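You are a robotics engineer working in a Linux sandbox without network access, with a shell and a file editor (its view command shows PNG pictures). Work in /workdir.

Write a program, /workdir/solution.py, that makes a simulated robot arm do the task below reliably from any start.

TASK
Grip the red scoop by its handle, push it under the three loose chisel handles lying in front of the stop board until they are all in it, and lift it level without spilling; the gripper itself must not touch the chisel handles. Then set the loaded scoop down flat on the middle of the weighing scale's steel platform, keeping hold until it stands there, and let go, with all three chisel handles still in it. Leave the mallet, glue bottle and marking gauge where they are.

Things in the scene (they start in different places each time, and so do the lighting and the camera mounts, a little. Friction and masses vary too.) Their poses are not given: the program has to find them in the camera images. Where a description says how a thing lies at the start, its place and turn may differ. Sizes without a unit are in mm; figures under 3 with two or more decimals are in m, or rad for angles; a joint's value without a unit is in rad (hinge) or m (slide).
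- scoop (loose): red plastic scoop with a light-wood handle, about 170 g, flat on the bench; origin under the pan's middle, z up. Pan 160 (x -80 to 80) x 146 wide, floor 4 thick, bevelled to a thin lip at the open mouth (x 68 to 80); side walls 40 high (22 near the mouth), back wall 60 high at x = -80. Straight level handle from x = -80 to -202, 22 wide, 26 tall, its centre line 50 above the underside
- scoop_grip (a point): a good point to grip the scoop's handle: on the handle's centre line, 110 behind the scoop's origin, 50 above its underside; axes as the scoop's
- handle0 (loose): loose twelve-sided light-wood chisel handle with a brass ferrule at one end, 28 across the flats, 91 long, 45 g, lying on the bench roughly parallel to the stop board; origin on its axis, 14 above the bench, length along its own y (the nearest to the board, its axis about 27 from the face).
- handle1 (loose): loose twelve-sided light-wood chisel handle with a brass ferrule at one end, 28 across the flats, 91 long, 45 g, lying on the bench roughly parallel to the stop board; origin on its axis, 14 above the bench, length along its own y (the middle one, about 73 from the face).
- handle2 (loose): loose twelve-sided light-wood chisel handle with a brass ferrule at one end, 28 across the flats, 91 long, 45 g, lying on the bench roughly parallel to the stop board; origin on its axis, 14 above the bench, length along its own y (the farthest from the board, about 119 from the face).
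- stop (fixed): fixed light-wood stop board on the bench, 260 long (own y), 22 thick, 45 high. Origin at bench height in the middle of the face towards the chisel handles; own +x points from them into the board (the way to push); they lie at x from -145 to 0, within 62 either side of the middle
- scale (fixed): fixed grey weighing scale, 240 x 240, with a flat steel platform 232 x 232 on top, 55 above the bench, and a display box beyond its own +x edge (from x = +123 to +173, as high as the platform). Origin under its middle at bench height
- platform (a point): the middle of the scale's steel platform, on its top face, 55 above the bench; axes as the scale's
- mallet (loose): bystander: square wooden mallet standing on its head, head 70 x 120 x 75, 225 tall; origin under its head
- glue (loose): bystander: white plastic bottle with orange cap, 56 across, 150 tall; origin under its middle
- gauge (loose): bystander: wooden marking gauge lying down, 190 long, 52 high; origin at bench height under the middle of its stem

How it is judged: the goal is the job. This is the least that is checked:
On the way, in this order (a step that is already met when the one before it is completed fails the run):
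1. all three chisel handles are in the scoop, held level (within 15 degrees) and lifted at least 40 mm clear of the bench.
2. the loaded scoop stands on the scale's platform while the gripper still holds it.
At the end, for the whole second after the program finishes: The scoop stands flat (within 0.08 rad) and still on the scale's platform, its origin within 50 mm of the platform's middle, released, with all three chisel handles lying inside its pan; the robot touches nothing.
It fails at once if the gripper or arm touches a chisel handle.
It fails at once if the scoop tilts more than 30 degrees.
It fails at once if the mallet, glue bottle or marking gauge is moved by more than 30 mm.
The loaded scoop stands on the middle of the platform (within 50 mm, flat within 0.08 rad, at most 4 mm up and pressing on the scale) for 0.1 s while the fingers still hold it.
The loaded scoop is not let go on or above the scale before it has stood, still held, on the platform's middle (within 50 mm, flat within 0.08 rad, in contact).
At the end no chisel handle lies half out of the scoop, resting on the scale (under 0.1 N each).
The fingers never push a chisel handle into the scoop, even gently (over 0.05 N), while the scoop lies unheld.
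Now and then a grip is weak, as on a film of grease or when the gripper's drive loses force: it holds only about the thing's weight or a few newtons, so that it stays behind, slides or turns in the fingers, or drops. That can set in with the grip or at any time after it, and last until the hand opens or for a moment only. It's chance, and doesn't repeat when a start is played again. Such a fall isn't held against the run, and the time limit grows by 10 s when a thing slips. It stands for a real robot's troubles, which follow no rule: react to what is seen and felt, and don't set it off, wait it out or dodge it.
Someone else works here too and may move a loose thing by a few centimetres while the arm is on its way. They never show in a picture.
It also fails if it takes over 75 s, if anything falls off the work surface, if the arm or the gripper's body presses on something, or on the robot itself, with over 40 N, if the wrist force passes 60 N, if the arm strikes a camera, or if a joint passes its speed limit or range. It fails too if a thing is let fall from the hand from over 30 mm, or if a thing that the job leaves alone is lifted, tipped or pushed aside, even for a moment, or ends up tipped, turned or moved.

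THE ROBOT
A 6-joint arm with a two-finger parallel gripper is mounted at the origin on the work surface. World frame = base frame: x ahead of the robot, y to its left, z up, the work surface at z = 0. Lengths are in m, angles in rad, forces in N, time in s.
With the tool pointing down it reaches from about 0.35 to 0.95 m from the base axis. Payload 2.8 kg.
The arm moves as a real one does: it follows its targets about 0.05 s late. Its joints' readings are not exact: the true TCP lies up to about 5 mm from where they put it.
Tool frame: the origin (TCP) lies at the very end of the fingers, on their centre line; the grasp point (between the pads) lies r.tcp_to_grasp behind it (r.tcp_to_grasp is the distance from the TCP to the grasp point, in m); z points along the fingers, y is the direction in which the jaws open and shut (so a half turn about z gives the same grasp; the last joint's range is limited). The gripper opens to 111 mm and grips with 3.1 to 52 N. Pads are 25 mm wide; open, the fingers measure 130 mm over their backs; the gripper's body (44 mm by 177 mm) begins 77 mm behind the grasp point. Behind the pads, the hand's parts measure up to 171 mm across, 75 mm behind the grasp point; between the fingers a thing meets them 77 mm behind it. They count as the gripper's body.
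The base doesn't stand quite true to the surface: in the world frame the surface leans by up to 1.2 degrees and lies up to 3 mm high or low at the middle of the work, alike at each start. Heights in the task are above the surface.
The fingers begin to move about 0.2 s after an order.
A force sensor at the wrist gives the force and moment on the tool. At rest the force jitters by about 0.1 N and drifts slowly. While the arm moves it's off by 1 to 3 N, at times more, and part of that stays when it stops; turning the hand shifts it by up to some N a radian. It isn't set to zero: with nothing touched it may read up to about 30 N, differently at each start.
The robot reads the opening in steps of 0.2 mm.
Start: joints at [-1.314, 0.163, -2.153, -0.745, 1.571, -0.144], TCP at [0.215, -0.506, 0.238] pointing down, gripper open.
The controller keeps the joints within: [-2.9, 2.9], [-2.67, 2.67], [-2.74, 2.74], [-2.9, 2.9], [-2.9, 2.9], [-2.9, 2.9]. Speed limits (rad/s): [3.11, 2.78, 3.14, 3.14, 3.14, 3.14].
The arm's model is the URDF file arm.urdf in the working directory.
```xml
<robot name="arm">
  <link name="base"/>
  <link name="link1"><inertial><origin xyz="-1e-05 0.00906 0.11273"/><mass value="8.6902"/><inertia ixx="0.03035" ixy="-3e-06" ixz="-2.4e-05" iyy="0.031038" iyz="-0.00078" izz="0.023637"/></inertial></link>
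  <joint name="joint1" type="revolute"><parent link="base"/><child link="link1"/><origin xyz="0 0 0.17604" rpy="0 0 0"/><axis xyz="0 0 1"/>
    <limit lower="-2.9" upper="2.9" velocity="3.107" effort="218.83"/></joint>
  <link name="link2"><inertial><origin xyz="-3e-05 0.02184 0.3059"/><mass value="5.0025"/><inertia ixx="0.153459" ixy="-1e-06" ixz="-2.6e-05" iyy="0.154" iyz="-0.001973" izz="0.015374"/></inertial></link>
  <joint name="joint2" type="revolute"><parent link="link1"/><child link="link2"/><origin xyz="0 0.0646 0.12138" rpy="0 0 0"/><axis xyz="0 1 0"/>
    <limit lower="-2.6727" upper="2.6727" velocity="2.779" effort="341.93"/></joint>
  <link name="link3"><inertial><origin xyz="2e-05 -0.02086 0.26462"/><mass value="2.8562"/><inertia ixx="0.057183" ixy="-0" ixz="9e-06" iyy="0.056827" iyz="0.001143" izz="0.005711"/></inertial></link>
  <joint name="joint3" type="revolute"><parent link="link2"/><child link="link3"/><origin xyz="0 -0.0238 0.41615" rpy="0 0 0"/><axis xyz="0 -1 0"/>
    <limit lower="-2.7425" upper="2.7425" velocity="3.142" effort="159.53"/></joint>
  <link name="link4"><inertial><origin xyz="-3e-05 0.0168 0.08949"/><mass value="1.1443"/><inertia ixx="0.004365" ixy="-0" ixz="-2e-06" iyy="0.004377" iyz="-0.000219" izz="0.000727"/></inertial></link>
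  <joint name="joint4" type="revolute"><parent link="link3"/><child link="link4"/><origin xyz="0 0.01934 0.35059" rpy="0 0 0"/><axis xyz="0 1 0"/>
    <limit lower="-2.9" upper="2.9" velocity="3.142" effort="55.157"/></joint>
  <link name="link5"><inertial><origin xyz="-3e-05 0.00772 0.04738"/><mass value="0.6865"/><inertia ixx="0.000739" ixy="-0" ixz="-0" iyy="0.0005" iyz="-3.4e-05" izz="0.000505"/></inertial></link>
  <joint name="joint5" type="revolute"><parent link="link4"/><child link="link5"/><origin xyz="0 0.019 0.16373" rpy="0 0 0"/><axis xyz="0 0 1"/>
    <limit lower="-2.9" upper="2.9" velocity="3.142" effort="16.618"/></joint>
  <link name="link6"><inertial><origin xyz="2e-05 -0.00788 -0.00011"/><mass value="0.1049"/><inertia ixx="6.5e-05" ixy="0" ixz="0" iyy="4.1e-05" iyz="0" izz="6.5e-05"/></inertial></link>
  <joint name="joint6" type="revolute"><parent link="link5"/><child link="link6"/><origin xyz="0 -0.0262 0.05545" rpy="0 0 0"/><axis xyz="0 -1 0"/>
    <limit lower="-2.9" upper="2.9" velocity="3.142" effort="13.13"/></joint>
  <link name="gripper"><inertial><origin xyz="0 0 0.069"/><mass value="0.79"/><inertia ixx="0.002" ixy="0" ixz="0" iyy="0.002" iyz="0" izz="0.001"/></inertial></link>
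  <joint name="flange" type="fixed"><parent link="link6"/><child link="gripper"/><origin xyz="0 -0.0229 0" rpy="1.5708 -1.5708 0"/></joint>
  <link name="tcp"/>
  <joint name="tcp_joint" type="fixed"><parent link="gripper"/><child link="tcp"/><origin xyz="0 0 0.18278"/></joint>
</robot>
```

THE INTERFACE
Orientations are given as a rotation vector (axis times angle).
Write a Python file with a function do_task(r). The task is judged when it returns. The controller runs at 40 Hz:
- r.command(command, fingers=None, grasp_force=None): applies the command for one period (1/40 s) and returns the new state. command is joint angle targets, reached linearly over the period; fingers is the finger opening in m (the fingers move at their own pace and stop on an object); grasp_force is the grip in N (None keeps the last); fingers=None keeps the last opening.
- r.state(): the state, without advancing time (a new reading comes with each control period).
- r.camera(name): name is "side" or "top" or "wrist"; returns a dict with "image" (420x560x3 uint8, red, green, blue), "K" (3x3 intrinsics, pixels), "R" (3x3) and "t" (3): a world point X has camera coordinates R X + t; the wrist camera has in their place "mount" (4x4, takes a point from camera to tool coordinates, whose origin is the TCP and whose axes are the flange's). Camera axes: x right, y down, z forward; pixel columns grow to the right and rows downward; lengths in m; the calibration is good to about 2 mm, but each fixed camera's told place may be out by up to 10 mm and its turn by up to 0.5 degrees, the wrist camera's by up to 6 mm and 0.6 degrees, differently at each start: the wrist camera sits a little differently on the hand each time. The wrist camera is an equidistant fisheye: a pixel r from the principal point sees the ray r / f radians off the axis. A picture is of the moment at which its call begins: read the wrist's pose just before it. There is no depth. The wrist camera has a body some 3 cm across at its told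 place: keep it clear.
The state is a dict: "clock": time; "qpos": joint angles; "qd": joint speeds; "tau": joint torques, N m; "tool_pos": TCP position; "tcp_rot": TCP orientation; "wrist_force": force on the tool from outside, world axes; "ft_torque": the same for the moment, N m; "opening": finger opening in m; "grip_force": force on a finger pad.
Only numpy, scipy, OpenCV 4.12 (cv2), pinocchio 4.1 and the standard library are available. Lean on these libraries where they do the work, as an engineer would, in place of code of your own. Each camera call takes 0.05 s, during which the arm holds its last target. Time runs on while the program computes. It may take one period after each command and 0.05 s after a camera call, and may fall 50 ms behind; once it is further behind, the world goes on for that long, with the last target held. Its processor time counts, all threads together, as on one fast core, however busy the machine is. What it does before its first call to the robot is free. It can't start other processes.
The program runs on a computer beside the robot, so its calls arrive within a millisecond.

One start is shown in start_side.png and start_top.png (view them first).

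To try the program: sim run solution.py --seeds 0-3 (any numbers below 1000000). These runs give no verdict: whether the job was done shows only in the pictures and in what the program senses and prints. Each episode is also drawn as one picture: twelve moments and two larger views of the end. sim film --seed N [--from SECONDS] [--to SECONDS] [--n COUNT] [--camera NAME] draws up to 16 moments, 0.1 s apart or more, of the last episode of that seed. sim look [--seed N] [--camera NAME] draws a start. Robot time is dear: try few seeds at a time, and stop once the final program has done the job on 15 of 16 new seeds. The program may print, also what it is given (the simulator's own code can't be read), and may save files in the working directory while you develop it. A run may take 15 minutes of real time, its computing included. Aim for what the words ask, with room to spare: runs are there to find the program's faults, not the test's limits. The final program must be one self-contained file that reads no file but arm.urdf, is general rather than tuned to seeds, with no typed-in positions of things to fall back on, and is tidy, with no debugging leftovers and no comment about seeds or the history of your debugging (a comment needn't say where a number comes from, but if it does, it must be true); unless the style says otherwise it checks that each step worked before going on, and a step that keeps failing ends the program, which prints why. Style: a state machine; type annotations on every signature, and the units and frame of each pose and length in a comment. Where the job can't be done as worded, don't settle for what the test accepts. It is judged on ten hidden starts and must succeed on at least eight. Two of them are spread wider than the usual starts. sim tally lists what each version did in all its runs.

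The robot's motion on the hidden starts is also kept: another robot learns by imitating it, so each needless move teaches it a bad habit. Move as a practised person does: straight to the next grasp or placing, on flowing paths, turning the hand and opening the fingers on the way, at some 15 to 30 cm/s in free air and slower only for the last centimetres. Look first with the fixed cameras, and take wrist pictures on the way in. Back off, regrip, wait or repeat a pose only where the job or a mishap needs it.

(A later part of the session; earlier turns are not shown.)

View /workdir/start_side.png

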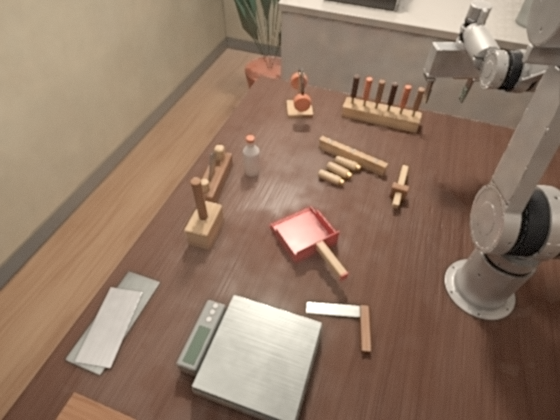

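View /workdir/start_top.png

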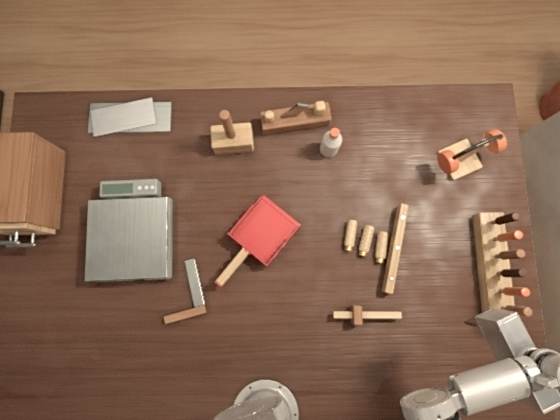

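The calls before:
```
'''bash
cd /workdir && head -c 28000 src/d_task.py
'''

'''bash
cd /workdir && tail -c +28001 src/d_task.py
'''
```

```text
# ---------------------------------------------------------------- the job

HAND_LEANS = np.radians((25, 19, 12, 4, -5, -13))  # back from the pan; the more, the better the wrist camera sees the lip
GRIP_FORCE = 50.0  # N
OPENING = 0.064  # m, round the scoop's handle
REACH_SPEED = 0.29  # m/s, empty-handed
HOVER = 0.045  # m above the grip point, from where the hand comes straight down
LANDING_GAP = 0.003  # m above a surface, from where the scoop is lowered by feel
CREEP_SPEED = 0.009  # m/s, while feeling for a contact
RUN_UP = 0.013  # m between the lip and the nearest chisel handle as the push begins
PUSH_MARGIN = 0.013  # m wanted between the bystanders and the scoop or hand while pushing
PUSH_PITCH = 0.04  # rad, mouth down, so that the lip rather than the heel rides on the bench
SEATING_PITCH = -0.21  # rad, mouth up, while the chisel handles roll to the back of the pan
CARRY_PITCH = -0.09  # rad, mouth up
CARRY_HEIGHT = PLATFORM_HEIGHT + 0.012  # m, of the pan's heel above the bench
HIGHEST_GRIP = 0.128  # m, world: from higher up, a scoop that slipped would hang too steeply before its lip met the bench
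EMPTY_LOAD = 0.135  # kg in the middle of the pan that would give the empty scoop's moment
FULL_LOAD = 0.25  # kg, likewise with the three chisel handles at the back of the pan
EMPTY_OPENING = 0.016  # m: fingers closer than this are not round the scoop's handle
SLIP_SPREAD = (0.004, 0.0, 0.003, 0.0, 0.04, 0.0)  # m, rad: how the hold may shift between two pictures
MOST_VISITS = 8  # to any one state


class State(Enum):
    SURVEY = auto()
    REACH = auto()
    GRIP = auto()
    TAKE_STOCK = auto()
    LINE_UP = auto()
    PUSH = auto()
    LIFT = auto()
    CARRY = auto()
    SET_DOWN = auto()
    SETTLE = auto()
    RELEASE = auto()
    RECOVER = auto()
    DONE = auto()


class Slipped(Exception):
    """The scoop is no longer held firmly."""


class Job:
    """The state machine. Each state is the method of its name, which returns the next state."""

    def __init__(self, robot: Any) -> None:
        self.belief = Belief()
        self.arm = Arm(robot)
        self.first_top: Picture | None = None  # before anything was touched
        self.top: Picture | None = None  # taken while the fingers closed, if still up to date
        self.zero_moment = 0.0  # N m, with the hand empty
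        self.hanging = 0.0  # kg of load expected while the scoop should be in the air, else 0
        self.loads: deque[float] = deque([0.0], maxlen=9)  # kg, the latest readings
        self.lifts: deque[float] = deque([0.0], maxlen=9)  # N upwards on the hand, the latest readings; not zeroed
        self.firm_hold = np.zeros(6)  # the belief's "held" entry when the grip was last found firm
        self.trail: list[Array] = []  # the stances passed through since the scoop left the bench
        self.lip_way = np.zeros((0, 4))  # the push: x, y (m), heading and pitch (rad) of the lip, stop board's frame

    def run(self) -> None:
        """Step through the states until the job is done; a slip in any of them leads to RECOVER."""
        state, visits = State.SURVEY, Counter()
        while state is not State.DONE:
            visits[state] += 1
            if visits[state] > MOST_VISITS:
                raise Failure(f"the step {state.name} keeps failing")
            try:
                state = getattr(self, state.name.lower())()
            except Slipped as sign:
                print(f"{self.arm.state['clock']:.1f} s: the scoop slipped in {state.name}: {sign}")
                state = State.RECOVER

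    # ------------------------------------------------------------ moving and feeling

    def tick(self) -> None:
        """Command one period, and note the load: the mass in the middle of the pan that would give the moment felt.

        The sensor's zero wanders as the hand turns, so only changes of the load are trusted.
        """
        self.arm.tick()
        self.loads.append((self.arm.moment - self.zero_moment) / self.arm.moment_per_kg)
        self.lifts.append(self.arm.force[Z])

    def move(self, lead: float = 0.0, until: Callable[[], bool] | None = None, watch: bool = True) -> bool:
        """Follow the strokes to `lead` (s) before their end, watching the grip. True if `until` stopped them at a contact."""
        while self.arm.time_left > lead + 1e-6:
            self.tick()
            if self.belief.holding and watch:
                self.trail.append(self.arm.stance)
                self.watch_grip()
            if until is not None and until():
                self.arm.stop_at_contact()
                return True
        return False

    def wait(self, duration: float, until: Callable[[], bool] = lambda: False) -> None:
        """Let up to `duration` (s) pass, or less if `until` comes true."""
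        for _ in range(round(duration / PERIOD)):
            if until():
                break
            self.tick()

    def watch_grip(self) -> None:
        """Raise Slipped if the fingers give way, or if the hanging scoop suddenly gets lighter."""
        if self.arm.state["opening"] < EMPTY_OPENING or self.arm.state["grip_force"] < 0.72 * GRIP_FORCE:
            raise Slipped("the fingers lost their grip")
        if self.hanging and np.median(self.loads) - max(self.loads[-1], self.loads[-2]) > 0.65 * self.hanging:
            raise Slipped("its weight came off the hand")

    def pressed(self, force: float) -> Callable[[], bool]:
        """A test of whether the force on the hand has changed by more than `force` (N) from now."""
        start = self.arm.force
        return lambda: bool(np.linalg.norm(self.arm.force - start) > force)

    def borne(self, load: float, force: float) -> Callable[[float], bool]:
        """A test of whether a surface has since taken `load` (kg) off the hand, or pushes it up by `force` (N).

        The test must hold for two readings in a row; its argument scales both limits.
        """
        lowest, highest = np.median(self.loads), np.median(self.lifts)
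        return lambda share=1.0: bool(lowest - max(self.loads[-1], self.loads[-2]) > share * load
                                      or min(self.lifts[-1], self.lifts[-2]) - highest > share * force)

    def creep(self, direction: Array, length: float, until: Callable[[], bool]) -> bool:
        """Go on slowly in a direction (unit vector, world) as the strokes end, for up to `length` (m), to a contact."""
        self.arm.add(np.r_[direction * length, 0, 0, 0], length / CREEP_SPEED + 0.1, max(self.arm.time_left - 0.15, 0), 0.1)
        return self.move(until=until)

    def steer(self, goal: Array) -> float:
        """Bend the motion under way towards a new goal stance; returns how far (m) the goal moved."""
        delta = goal - self.arm.goal
        size = max(np.linalg.norm(delta[:3]), 0.1 * np.abs(delta[3:]).max())
        self.arm.add(delta, max(self.arm.time_left, travel_time(size, 0.2, 0.3)))
        return float(size)

    def stance_for(self, scoop: Pose) -> Array:
        """The stance that holds the scoop at a pose in the bench frame."""
        hold = self.belief.hold() if self.belief.holding else self.arm.intended_hold
        return self.arm.stance_of(self.belief.bench() @ scoop @ inv(hold), self.arm.goal[YAW])

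    def stance_at_lip(self, lip: Sequence[float], height: float = 0.0) -> Array:
        """The stance with the lip's middle at x, y, heading and pitch (stop board's frame), `height` (m) above the bench."""
        at_lip = planar(*self.belief["stop"]) @ planar(*lip[:3]) @ pose((0, 0, height), (0, lip[3], 0))
        return self.stance_for(at_lip @ pose((-LIP_X, 0, 0)))

    def stance_over(self, where: Sequence[float], height: float, pitch: float) -> Array:
        """The stance with the pan over x, y, yaw (bench frame), pitched (rad) about its heel `height` (m) above the bench."""
        return self.stance_for(planar(*where) @ pose((-LIP_X, 0, height), (0, pitch, 0)) @ pose((LIP_X, 0, 0)))

    def scoop_in(self, name: str, stance: Array | None = None) -> Pose:
        """The scoop's pose (m) in another thing's frame, now or at a stance."""
        tool = self.arm.tool_of(self.arm.stance if stance is None else stance)
        return inv(self.belief.thing(name, tool)) @ self.belief.thing("scoop", tool)

    def planner(self, pushing: bool = False, with_scoop: bool = True) -> Planner:
        """A planner for the things as now known; while `pushing`, the board and the chisel handles are not in the way."""
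        belief, axis = self.belief, (0.0, 0.0, 0.0, 0.0)
        margin = PUSH_MARGIN if pushing else 0.025
        obstacles = [
            Obstacle(belief["mallet"], FOOTPRINTS["mallet"], 0.075, margin),
            Obstacle(belief["mallet"], axis, 0.225, margin, 0.018),
            Obstacle(belief["glue"], axis, 0.112, margin, 0.028),
            Obstacle(belief["glue"], axis, 0.15, margin, 0.018),
            Obstacle(belief["gauge"], FOOTPRINTS["gauge"], 0.04, margin),
            Obstacle(belief["gauge"], FOOTPRINTS["fence"], 0.052, margin),
            Obstacle(belief["scale"], FOOTPRINTS["scale"], PLATFORM_HEIGHT, 0.008),
            Obstacle(belief["scale"], FOOTPRINTS["display"], PLATFORM_HEIGHT, 0.008)]
        if not pushing:
            obstacles.append(Obstacle(belief["stop"], FOOTPRINTS["stop"], BOARD_HEIGHT, 0.008))
            obstacles += [Obstacle(belief[name], FOOTPRINTS["chisel"], 2 * CHISEL_RADIUS, 0.008) for name in self.loose_chisels()]
        return Planner(self.arm, belief.bench(), obstacles, with_scoop)

    def set_off(self, strokes: Sequence[Stroke]) -> None:
        """Start some strokes, counting their times from now."""
        for stroke in strokes:
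            self.arm.add(stroke.path, stroke.duration, stroke.start, stroke.ramp)

    # ------------------------------------------------------------ looking

    def look(self, camera: str) -> Picture:
        """Take a picture with the named camera."""
        self.belief.forget("shake")
        return self.arm.look(camera)

    def loose_chisels(self) -> list[str]:
        """The chisel handles known to lie on the bench."""
        return [name for name in CHISELS if name in self.belief.placed]

    def locate_chisels(self, pictures: Sequence[Picture], area: Rect, count: int) -> None:
        """Find up to `count` chisel handles on the bench within `area` (stop board's frame)."""
        places = search_chisels(self.belief, pictures, area, count, self.first_top)
        self.belief.placed -= set(CHISELS)
        for name, where in zip(CHISELS, places):
            self.belief.forget(name, where, (0.005, 0.005, 0.1))
        for name, picture in product(self.loose_chisels(), pictures):
            self.belief.fit(picture, name, 3 if picture.name == "top" else 8)

    def locate_bystanders(self, top: Picture, side: Picture) -> None:
        """Find the bystanders, or follow those that have since been moved, as far as the arm does not hide them."""
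        belief = self.belief
        for name, (where, score) in search_bystanders(belief, top, side).items():
            if name not in belief.placed:
                require(name, (where, score), 0.2)
            elif score < 0.45 or not 0.016 < np.linalg.norm((where - belief[name])[:2]) < 0.06:
                continue
            belief.forget(name, where, ROUGH_SPREAD)
            for picture in (top, side):
                belief.fit(picture, name, 5, 0.5)

    def locate_scoop(self, picture: Picture) -> bool:
        """Find the scoop afresh, since it may have been moved: near where it was, or else by a search."""
        belief, last = self.belief, self.belief["scoop"]
        belief.forget("scoop", last)
        if belief.fit(picture, "scoop", 24 if picture.name == "wrist" else 6):
            return True
        where, score = search_scoop(belief, picture, (last[0] - 0.25, last[0] + 0.25, last[1] - 0.25, last[1] + 0.25))
        belief.forget("scoop", where)
        if score > 0.4 and belief.fit(picture, "scoop", 20 if picture.name == "wrist" else 6):
            return True
        belief.forget("scoop", last)
        return False

    def check_hold(self) -> Picture:
        """See how the scoop now sits in the fingers, and return the wrist picture."""
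        wrist = self.look("wrist")
        self.belief.loosen("held", SLIP_SPREAD)
        if not self.belief.fit(wrist, "scoop", 20, 0.5):
            raise Slipped("it is not where it was held")
        forward, _, up, _, pitch, _ = self.belief["held"] - self.firm_hold
        if abs(forward) > 0.015 or abs(up) > 0.009 or abs(pitch) > 0.07:
            raise Slipped("it has moved in the fingers")
        return wrist

    # ------------------------------------------------------------ the states

    def survey(self) -> State:
        """Find everything with the fixed cameras."""
        belief = self.belief
        top, side = self.look("top"), self.look("side")
        belief.forget("scoop", require("scoop", search_scoop(belief, top, WORK_AREA), 0.4))
        belief.forget("stop", search_stop(belief, top))
        belief.forget("scale", search_scale(belief, top, side))
        for name in ("scoop", "scale", "stop"):
            belief.fit(top, name, 5, 0.5)
        self.locate_chisels([top], grown(FOOTPRINTS["heap"], 0.06), len(CHISELS))
        for name, reach in (("scoop", 12), ("stop", 8)):
            belief.fit(side, name, reach)
        self.locate_bystanders(top, side)
        self.first_top = top
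        self.choose_lean()
        return State.REACH

    def choose_lean(self) -> None:
        """Lean the hand back as far as the arm's room and the things beside the push allow."""
        best, best_slack = HAND_LEANS[0], -np.inf
        for lean in HAND_LEANS:
            self.lean_hand(lean)
            slack = min(self.plan_push(), self.room_for_job(), 0.0)
            if slack > best_slack + 0.002:
                best, best_slack = lean, slack
            if best_slack > -0.004:
                break
        self.lean_hand(best)

    def lean_hand(self, lean: float) -> None:
        """Choose by how much (rad) the hand will lean back from the pan."""
        self.arm.lean_hand(lean)
        self.belief.intended_hold = self.arm.intended_hold

    def room_for_job(self) -> float:
        """The least room (m) that the arm has from here to the grip, and on through the planned push."""
        here, grip = self.arm.stance, self.grip_stance()
        push = self.push_stances(self.lip_way, 13)
        way_in = here + np.linspace(0, 1, 7)[:, None] ** 2 * change(z=(grip - here)[Z]) + arc(here, grip, 7)
        return self.arm.room(np.vstack([way_in[1:], np.linspace(grip, push[0], 5), push, push[-1] + change(z=CARRY_HEIGHT)]))

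    def aim_at_grip(self, height: float) -> float:
        """Steer to `height` (m) above the grip point, standing the hand up if the arm lacks room; returns the change (m)."""
        for lean in HAND_LEANS[HAND_LEANS < self.arm.lean]:
            if self.arm.room(np.linspace(self.arm.stance, self.grip_stance(), 4)[1:]) > -0.003:
                break
            self.lean_hand(lean)
        return self.steer(self.grip_stance() + change(z=height))

    def grip_stance(self) -> Array:
        """The stance for gripping the scoop where it lies."""
        return self.stance_for(planar(*self.belief["scoop"]) @ pose((0, 0, self.belief.scoop_support)))

    def reach(self) -> State:
        """Bring the open fingers over the scoop's handle and down round it, correcting from wrist pictures on the way."""
        arm, above = self.arm, change(z=HOVER)
        arm.opening = OPENING
        delta = self.grip_stance() + above - arm.goal
        across = arc(arm.goal, arm.goal + delta, 41)
        duration = max(travel_time(path_length(across), REACH_SPEED, 0.6), travel_time(delta[YAW], TURN_SPEED, 0.4))
        vertical = travel_time(delta[Z], 0.14, 0.6)
        if delta[Z] > 0.005:
            self.set_off([Stroke(change(z=delta[Z]), 0.0, vertical), Stroke(across, vertical, duration, 0.6)])
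        else:  # come down on the way, but later if something tall stands near it
            starts = [max(duration + lag - vertical, 0.0) for lag in (0.15, 0.45, 0.75, 1.1)]
            options = [[Stroke(across, 0.0, duration, 0.6), Stroke(change(z=delta[Z]), at, vertical, 0.6)] for at in starts]
            self.set_off(self.planner(with_scoop=False).clearest(arm.goal, options))
        if duration > 1.8:
            self.move(arm.time_left - 0.5 * duration)
            self.belief.fit(self.look("wrist"), "stop", 18)
            self.move(0.9)
            wrist = self.look("wrist")
            if self.locate_scoop(wrist):
                self.belief.fit(wrist, "stop", 10)
                self.aim_at_grip(HOVER)
        self.move(0.42)
        if not self.locate_scoop(self.look("wrist")):
            self.move()
            if not (self.locate_scoop(self.look("top")) or self.locate_scoop(self.look("side"))):
                print("the scoop is not to be seen")
            return State.REACH
        if self.aim_at_grip(HOVER) > 0.008:
            self.move(0.15)
        arm.add(-above, 0.8)
        self.move(0.62)
        if self.locate_scoop(self.look("wrist")) and self.steer(self.grip_stance()) > 0.009:
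            print("the scoop has just been moved")
            arm.brake(0.15)
            return State.REACH
        if self.move(0.1, self.pressed(10.0)):
            print("the fingers met something on the way down")
            arm.add(above / 2, 0.4)
            self.move()
            return State.REACH
        return State.GRIP

    def grip(self) -> State:
        """Close on the handle, and check the grip by feel and by sight."""
        arm, belief = self.arm, self.belief
        arm.opening, arm.grip_force = 0.0, GRIP_FORCE
        self.wait(0.15)
        self.zero_moment = arm.moment
        self.wait(0.1)
        self.top, side = self.look("top"), self.look("side")
        self.locate_bystanders(self.top, side)
        self.wait(0.8, lambda: arm.state["grip_force"] > 0.9 * GRIP_FORCE)
        belief.holding, self.trail = True, [arm.stance]
        belief.forget("held")
        self.firm_hold = belief["held"]
        self.watch_grip()
        if arm.state["opening"] > 0.028:
            raise Slipped("the fingers did not close on its handle")
        return State.TAKE_STOCK

    def take_stock(self) -> State:
        """See how many chisel handles are in the pan and where the others lie, and choose what to do about them."""
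        wrist = self.check_hold()
        top, self.top = self.top or self.look("top"), None
        missing = len(CHISELS) - measure_load(self.belief, wrist)[0]
        if missing <= 0:
            self.belief.placed -= set(CHISELS)
            return State.LIFT
        self.locate_chisels([top, wrist], grown(FOOTPRINTS["heap"], 0.06), missing)
        if len(self.loose_chisels()) < missing:
            self.locate_chisels([top, wrist], (-0.75, 0.02, -0.45, 0.45), missing)
        for name in ("mallet", "glue"):
            self.belief.fit(wrist, name, 8)
        if self.plan_push() < 0.001 - PUSH_MARGIN:
            raise Failure("there is no room for the scoop behind the chisel handles")
        return State.LINE_UP

    def plan_push(self) -> float:
        """Choose the plainest way to the board that passes the other things; returns the gap less that wanted (m).

        A steeper scoop lifts its handle and the hand over what stands behind; one that starts askew, or runs
        a little to one side, takes them past it.
        """
        planner, (start, leeway) = self.planner(pushing=True), self.push_start()
        choices = sorted(product((PUSH_PITCH, 0.1, 0.15, 0.2), (False, True), 0.1 * np.arange(-3, 4), (0, -1, 1)),
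                         key=lambda choice: choice[0] * (1 + choice[1]) + 1.5 * abs(choice[2]) + 0.03 * abs(choice[3]))
        best_slack = -np.inf
        for pitch, stays_steep, skew, side in choices:
            if skew * side > 0 or (stays_steep and pitch == PUSH_PITCH):
                continue
            shift = side * max(leeway - 0.02 * abs(skew), 0.0)  # a skewed lip itself rolls the chisel handles to one side
            way = way_to_board(start + (0, shift, 0), pitch, pitch if stays_steep else PUSH_PITCH, skew)
            slack = float((planner.gaps(self.push_stances(way, 3)) - planner.margins).min())
            if slack > best_slack + 0.001 or slack >= 0:
                self.lip_way, best_slack = way, slack
            if slack >= 0:
                break
        return best_slack

    def push_stances(self, way: Array, step: int) -> Array:
        """The stances at every `step`th row of the lip's way, and of the tipping back that follows it."""
        tipping = [self.stance_at_lip((*way[-1, :3], pitch), lip_rise(pitch)) for pitch in (0.0, SEATING_PITCH)]
        return np.array([self.stance_at_lip(lip) for lip in way[::step]] + tipping)

    def push_start(self) -> tuple[Array, float]:
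        """Where the lip should start (x, y, heading; board's frame) to take in as many loose chisel handles as it can.

        Also how far (m) it may run to either side of that, with them still between the pan's walls.
        """
        lip_pose = self.scoop_in("stop") @ pose((LIP_X, 0, 0))
        lip, on_bench = flatten(lip_pose), lip_pose[2, 3] < 0.01
        if not self.loose_chisels():  # the missing ones can only lie under the scoop or across its lip
            if lip[0] < -0.3 or abs(lip[1]) > 0.12 or abs(lip[2]) > 0.3:
                raise Failure("a chisel handle cannot be found")
            return lip if on_bench else np.array([lip[0] - 0.12, lip[1], 0.0]), 0.0
        chisels = [inv(planar(*self.belief["stop"])) @ planar(*self.belief[name]) for name in self.loose_chisels()]
        x, _, yaw = np.transpose([flatten(chisel) for chisel in chisels])
        turned = planar(0, 0, np.clip(yaw.mean(), -0.6, 0.6) if x.max() < -0.2 else 0.0)
        x, y, yaw = np.transpose([flatten(inv(turned) @ chisel) for chisel in chisels])
        group = max((y[(y >= low) & (y <= low + 0.046)] for low in y), key=len)
        middle = (group.min() + group.max()) / 2
        backs = x - CHISEL_RADIUS - CHISEL_HALF_LENGTH * np.abs(np.sin(yaw))
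        hindmost = np.argmin(np.where(np.abs(y - middle) < PAN_HALF_WIDTH + CHISEL_HALF_LENGTH, backs, np.inf))
        start = turned @ planar(backs[hindmost] - RUN_UP, middle, 0)
        ahead, aside, askew = flatten(inv(start) @ planar(*lip))
        in_line = on_bench and -0.1 < ahead < 0.03 and abs(aside) < 0.006 and abs(askew) < 0.03
        return (lip, 0.0) if in_line else (flatten(start), max(0.02 - np.ptp(group) / 2, 0.0))

    def line_up(self) -> State:
        """Swing the scoop round behind the loose chisel handles, and bring its lip down onto the bench."""
        arm = self.arm
        start = self.stance_at_lip(self.lip_way[0], LANDING_GAP)
        near = np.linalg.norm((start - arm.goal)[:2]) < 0.012 and abs((start - arm.goal)[YAW]) < 0.06
        headroom = HIGHEST_GRIP - max(start[Z], arm.goal[Z])
        rises = (0.0,) if near else (0.015, min(0.04, headroom), headroom) if arm.goal[Z] - start[Z] < 0.02 else (0.0, 0.012)
        self.set_off(self.planner().route(arm.goal, start, 0.0, rises, 0.5, ((0, 1), (0.35, 1), (0, 0.65))))
        if arm.time_left > 1.2:
            self.move(arm.time_left - 0.45)
            self.check_hold()
            self.hanging = EMPTY_LOAD
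        self.move(0.35)
        self.check_hold()
        self.steer(self.stance_at_lip(self.lip_way[0], LANDING_GAP))
        self.hanging = 0.0
        if not self.creep(-self.belief.bench()[:3, 2], LANDING_GAP + 0.007, self.borne(0.16, 8.0)):
            raise Slipped("its lip did not meet the bench")
        return State.PUSH

    def push(self) -> State:
        """Slide the lip along the bench, under the chisel handles and up to the board."""
        arm = self.arm
        # The lip sinks a little on the way, which the pads take up, so that it stays on the bench.
        heights = np.linspace(0, -0.0015, len(self.lip_way))
        stances = np.array([self.stance_at_lip(lip, height) for lip, height in zip(self.lip_way, heights)])
        self.belief.placed -= set(CHISELS)
        arm.add(stances - stances[0], travel_time(path_length(stances), 0.1, 0.45), 0.0, 0.45)
        forward, start = self.belief.thing("stop", arm.tool)[:3, 0], arm.force

        def resisted(force: float) -> Callable[[], bool]:
            """A test of whether something pushes back with more than `force` (N)."""
            return lambda: bool((start - arm.force) @ forward > force)

        touched = self.move(0.2, resisted(15.0)) or self.creep(forward, 0.02, resisted(5.0))
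        if touched and apply(self.scoop_in("stop"), (LIP_X, 0, 0))[0] > -0.009:
            return State.LIFT
        print("the lip was held up short of the board" if touched else "the lip did not meet the board")
        arm.add(np.r_[-0.015 * forward, 0, 0, 0], 0.4)
        self.move()
        return State.TAKE_STOCK

    def lift(self) -> State:
        """Raise the mouth, lift and draw back with a tug, which rolls the load to the back of the pan; then count the load."""
        arm = self.arm
        scoop = inv(self.belief.bench()) @ self.belief.thing("scoop", arm.tool_of(arm.stance))  # bench frame
        lip, pitch = scoop @ pose((LIP_X, 0, 0)), -np.arcsin(scoop[2, 0])
        backward, leftward = -np.r_[scoop[:2, 0], 0, 0, 0, 0], np.r_[scoop[:2, 1], 0, 0, 0, 0]
        # The lip stays as low as it can while the pan tips, so that the board holds in the foremost chisel handle.
        lips = [pose((0, 0, lip_rise(angle))) @ lip @ pose(rotvec=(0, angle - pitch, 0))
                for angle in np.linspace(pitch, SEATING_PITCH, 24)]
        tipping = np.array([self.stance_for(lip @ pose((-LIP_X, 0, 0))) for lip in lips])
        tipping -= tipping[0]
        tipped = 0.08 + travel_time(pitch - SEATING_PITCH, 0.7, 0.3)  # s
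        carried = self.stance_over(flatten(scoop), CARRY_HEIGHT, CARRY_PITCH)
        # The tug starts gently and stops short, so that the load only rolls backwards.
        speeds = 1 - np.cos(np.interp(np.linspace(0, 1, 61), (0, 0.66, 1), (0, np.pi, 2 * np.pi)))
        tug = np.outer(speeds.cumsum() / speeds.sum(), 0.032 * backward)
        freeing = 0.0025 * backward + change(z=0.002)
        strokes = [Stroke(freeing, 0.0, 0.2),
                   Stroke(tipping, 0.08, tipped - 0.08),
                   Stroke(change(z=(carried - arm.goal - freeing - tipping[-1])[Z]), tipped - 0.22, 0.75),
                   Stroke(tug, tipped - 0.05, 0.48, PERIOD),
                   Stroke(change(), tipped + 0.43, 0.35)]  # time for the load to roll
        sidesteps = [Stroke(step * leftward, tipped - 0.3, 0.6) for step in (0, 0.012, -0.012, 0.024, -0.024, 0.036, -0.036)]
        self.set_off(self.planner(pushing=True).clearest(arm.goal, [[*strokes, sidestep] for sidestep in sidesteps]))
        self.trail, self.hanging = [arm.stance], 0.0
        self.move()
        self.hanging = FULL_LOAD
        count, front = measure_load(self.belief, self.check_hold())
        if front > 0.06:
            print("a chisel handle lies at the very lip")
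            arm.add(tug, 0.42, 0.0, PERIOD)
            arm.add(change(), 0.9)
            self.move()
            count, front = measure_load(self.belief, self.check_hold())
        if count < len(CHISELS):
            print(f"only {count} chisel handles are in the scoop")
            self.hanging = 0.0
            return State.TAKE_STOCK
        return State.CARRY

    def carry(self) -> State:
        """Carry the load, nearly level and just clear of the platform, to the middle of the scale."""
        arm = self.arm
        bearing = np.arctan2(self.belief["scale"][1], self.belief["scale"][0])
        yaw = float(np.clip(arm.goal[YAW], bearing - 0.9, bearing + 0.9))  # keeps the wrist on the robot's side of the scale
        goal = self.stance_over((*self.b
```

```text
elief["scale"][:2], yaw), CARRY_HEIGHT, CARRY_PITCH)
        easing = change(pitch=(goal - arm.goal)[PITCH])
        # Turning late keeps the mouth towards the board, so that anything spilt can be scooped up again.
        self.set_off(self.planner().route(arm.goal + easing, goal, -GRIP_POINT[0], (0.0,), 0.8, ((0.5, 1), (0.3, 1), (0, 1))))
        arm.add(easing, 0.9)
        self.hanging = FULL_LOAD
        self.move(0.45)
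        self.belief.fit(self.check_hold(), "scale", 8)
        return State.SET_DOWN

    def set_down(self) -> State:
        """Lower the scoop flat onto the platform until that bears its weight."""
        arm = self.arm
        goal = self.stance_over((*self.belief["scale"][:2], arm.goal[YAW]), PLATFORM_HEIGHT + LANDING_GAP, 0.0)
        delta = goal - arm.goal
        arm.add(delta * [1, 1, 0, 1, 0, 0], max(arm.time_left, travel_time(np.linalg.norm(delta[:2]), 0.2, 0.4)))
        arm.add(delta * [0, 0, 1, 0, 1, 1], 0.7, max(arm.time_left - 0.45, 0))
        self.hanging = 0.0
        if self.move(0.15, self.pressed(15.0), watch=False):
            print("the scoop met the platform early")
        borne = self.borne(0.3, 5.5)
        depth = LANDING_GAP + 0.005
        arm.add(change(z=-depth), depth / CREEP_SPEED + 0.1, 0.0, 0.1)
        touched = self.move(until=borne, watch=False)  # through a weak grip the contact may not be felt
        self.wait(0.1)
        return State.SET_DOWN if touched and not borne(0.4) else State.SETTLE

    def settle(self) -> State:
        """See that the scoop stands flat and loaded on the middle of the platform."""
        arm, belief = self.arm, self.belief
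        if arm.state["opening"] < EMPTY_OPENING:
            raise Slipped("it slid out of the fingers")
        wrist = self.look("wrist")
        belief.loosen("held", 2 * np.array(SLIP_SPREAD))
        seen = belief.fit(wrist, "scoop", 24, 0.5)
        standing = self.scoop_in("scale")
        pitch = -np.arcsin(standing[2, 0])
        if not seen or np.linalg.norm(standing[:2, 3]) > 0.03:
            print("the scoop does not yet stand on the middle of the platform")
            belief.forget("held", np.r_[belief["held"][:3], self.firm_hold[3:]])
            arm.add(change(z=0.008), 0.3)
            self.move(watch=False)
            return State.SET_DOWN
        if abs(pitch) > 0.035:
            print("the scoop has turned in the fingers and does not yet stand flat")
            lever = (LIP_X if pitch > 0 else -LIP_X) - GRIP_POINT[0]  # m from the fingers to the lip or the heel, whichever is down
            arm.add(change(z=-lever * pitch), max(abs(lever * pitch) / 0.015, 0.4))
            self.move(until=self.pressed(10.0), watch=False)
            self.wait(0.15)
            return State.SETTLE
        if measure_load(self.belief, wrist)[0] < len(CHISELS):
            print("a chisel handle was lost on the way")
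            self.let_go(PLATFORM_HEIGHT)
            return State.GRIP
        return State.RELEASE

    def let_go(self, support: float) -> None:
        """Open the fingers, leaving the scoop on a surface `support` (m) above the bench."""
        belief = self.belief
        belief.forget("scoop", flatten(inv(belief.bench()) @ belief.thing("scoop", self.arm.tool)))
        belief.holding, belief.scoop_support = False, support
        self.arm.opening = OPENING
        self.wait(1.0, lambda: self.arm.state["opening"] > 0.036)
        if self.arm.state["opening"] <= 0.036:
            raise Failure("the fingers do not open")

    def release(self) -> State:
        """Let go, lift the hand clear, and see that the loaded scoop stays on the platform."""
        self.let_go(PLATFORM_HEIGHT)
        self.arm.add(change(z=0.07), 0.7)
        self.move()
        wrist = self.look("wrist")
        if not self.locate_scoop(wrist):
            raise Failure("the scoop does not stand on the platform after letting go")
        if np.linalg.norm(self.scoop_in("scale")[:2, 3]) > 0.04 or measure_load(self.belief, wrist)[0] < len(CHISELS):
            print("the scoop has moved or lost some of its load")
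            return State.REACH
        return State.DONE

    def recover(self) -> State:
        """After a slip: go on if the grip is firm again and the load is safe; else put the scoop down and grip it afresh."""
        arm = self.arm
        loaded, self.hanging = self.hanging == FULL_LOAD, 0.0
        held, heel = arm.state["opening"] > EMPTY_OPENING, apply(self.scoop_in("scale"), (-LIP_X, 0, 0))
        if held and np.abs(heel[:2]).max() < 0.114:  # over the platform: the sooner that bears the pan, the less it tips
            arm.add(change(z=min(PLATFORM_HEIGHT + LANDING_GAP - heel[2], 0.0)), 0.2)
            self.move(0.3, self.pressed(15.0), watch=False)
            self.belief.forget("held", self.firm_hold)
            return State.SET_DOWN
        arm.brake(0.2)
        front = self.catch() if loaded else None
        if front is not None:
            return State.LIFT if front > 0.04 else State.CARRY
        self.hanging = 0.0
        if arm.state["opening"] > EMPTY_OPENING:
            self.belief.forget("held")
            self.lay_down()
        self.move(watch=False)
        self.let_go(PLATFORM_HEIGHT if np.abs(self.scoop_in("scale")[:2, 3]).max() < 0.116 else 0.0)
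        if not self.locate_scoop(self.look("wrist")):
            return State.REACH
        offset = inv(arm.tool_of(self.grip_stance())) @ arm.tool_of(arm.goal)
        if abs(offset[1, 3]) > 0.01 or np.linalg.norm(offset[:3, 3]) > 0.03:
            return State.REACH
        self.aim_at_grip(0.0)
        return State.REACH if self.move(0.1, self.pressed(10.0)) else State.GRIP

    def catch(self) -> float | None:
        """If the grip is back, learn how the scoop now sits and raise its mouth again.

        Returns how far forward the load reaches (m, scoop frame), or None if the scoop must be put down.
        """
        arm, belief = self.arm, self.belief
        before = np.median(self.loads)
        self.wait(5 * PERIOD)
        if arm.state["grip_force"] < 0.8 * GRIP_FORCE or before - np.median(list(self.loads)[-3:]) > FULL_LOAD / 2:
            return None
        wrist = self.look("wrist")
        for sag in (0.05, 0.18, 0.31):  # rad
            belief.forget("held", self.firm_hold + (0, 0, 0, 0, sag, 0))
            belief.loosen("held", SLIP_SPREAD)
            if belief.fit(wrist, "scoop", 14, 0.7):
                break
        else:
            return None
        forward, _, up, _, pitch, _ = belief["held"]
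        if abs(forward) > 0.02 or abs(up) > 0.012 or pitch > 0.35:
            return None
        self.firm_hold = belief["held"]
        righting = change(pitch=min(CARRY_PITCH - pitch - arm.goal[PITCH], 0.0))
        if arm.room([arm.goal + righting]) < -0.015:
            return None
        arm.add(righting, 0.3)
        arm.add(change(), 0.5)
        self.move()
        self.hanging = FULL_LOAD
        count, front = measure_load(belief, self.check_hold())
        return front if count >= len(CHISELS) else None

    def lay_down(self) -> None:
        """Lower the slipping scoop onto the bench, going back along its trail as far as needed to find room."""
        arm = self.arm
        trail = np.array([arm.goal, *self.trail[::-3], self.trail[0]])
        to_bench = inv(self.belief.bench())
        places = [flatten(to_bench @ arm.tool_of(stance) @ arm.intended_hold) for stance in trail]
        flat = np.array([self.stance_over(where, 0.002, 0.0) for where in places])
        planner = self.planner()
        slack = np.minimum((planner.gaps(flat) - planner.margins / 2).min(1), 0.0)
        spot = flat[np.argmax(slack)]
        delta = spot - arm.goal
        length = np.linalg.norm(delta[:2])
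        across = travel_time(length, 0.3, 0.25)
        arm.add(delta * [1, 1, 0, 1, 0, 0], across, 0.0, 0.25)
        fall = min(delta[Z] + 0.014, 0.0)  # the rest is done slowly, since the scoop may hang low in the fingers
        down, delay = travel_time(fall, 0.3, 0.2), across - 0.15 if length > 0.01 else 0.0
        arm.add(change(z=fall), down, delay)
        settling = delta * [0, 0, 1, 0, 1, 1] - change(z=fall)
        arm.add(settling, max(travel_time(settling[Z], 0.022, 0.1), 0.5), delay + down - 0.15, 0.1)
        self.move(until=self.pressed(14.0), watch=False)


def arc(start: Array, goal: Array, count: int) -> Array:
    """Changes of stance that swing round the robot's base from `start` to `goal`, all but the height."""
    shares = np.linspace(0, 1, count)
    path = np.outer(shares, (goal - start) * [1, 1, 0, 1, 1, 1])
    first, last = complex(*start[:2]), complex(*goal[:2])
    spiral = first * (last / first) ** shares - first
    path[:, X], path[:, Y] = spiral.real, spiral.imag
    return path


def lip_rise(pitch: float) -> float:
    """How high (m) the lip must be for the heel to clear the bench at a pitch (rad)."""
    return 0.088 * (np.hypot(pitch, 0.05) - pitch)


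def way_to_board(start: Array, first_pitch: float, last_pitch: float, skew: float) -> Array:
    """The lip's way from `start` (x, y, heading), at first turned by `skew` (rad), to just short of the board.

    Rows of x, y (m), heading and pitch (rad) in the board's frame. The lip meets the board squarely.
    """
    x = np.linspace(min(start[0] - 0.055 * abs(skew), -0.006), -0.004, 40)
    straight_x = max(x[0] + 0.001, -0.11)  # from here on the lip runs straight
    end_y = np.clip(start[1], -0.085, 0.085) if start[0] < -0.2 else start[1]
    curve = CubicHermiteSpline([x[0], straight_x], [start[1], end_y], [np.tan(start[2]) if x[0] < -0.13 else 0.0, 0.0])
    along = np.minimum(x, straight_x)
    settled_x = max(x[0] + 0.001, -0.04)  # and by here it has its last heading and pitch
    unsettled = 0.5 + 0.5 * np.cos(np.interp(x, (max(x[0], min(-0.15, x[0] / 2)), settled_x), (0, np.pi)))
    return np.column_stack([x, curve(along), np.arctan(curve(along, 1)) + skew * unsettled,
                            last_pitch + (first_pitch - last_pitch) * unsettled])


def do_task(r: Any) -> None:
    """Do the job with the robot `r`; if a step keeps failing, say why and stop."""
    try:
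        Job(r).run()
        print("Done: the scoop stands on the scale with all three chisel handles in it")
    except Failure as reason:
        print(f"Stopped: {reason}")
```

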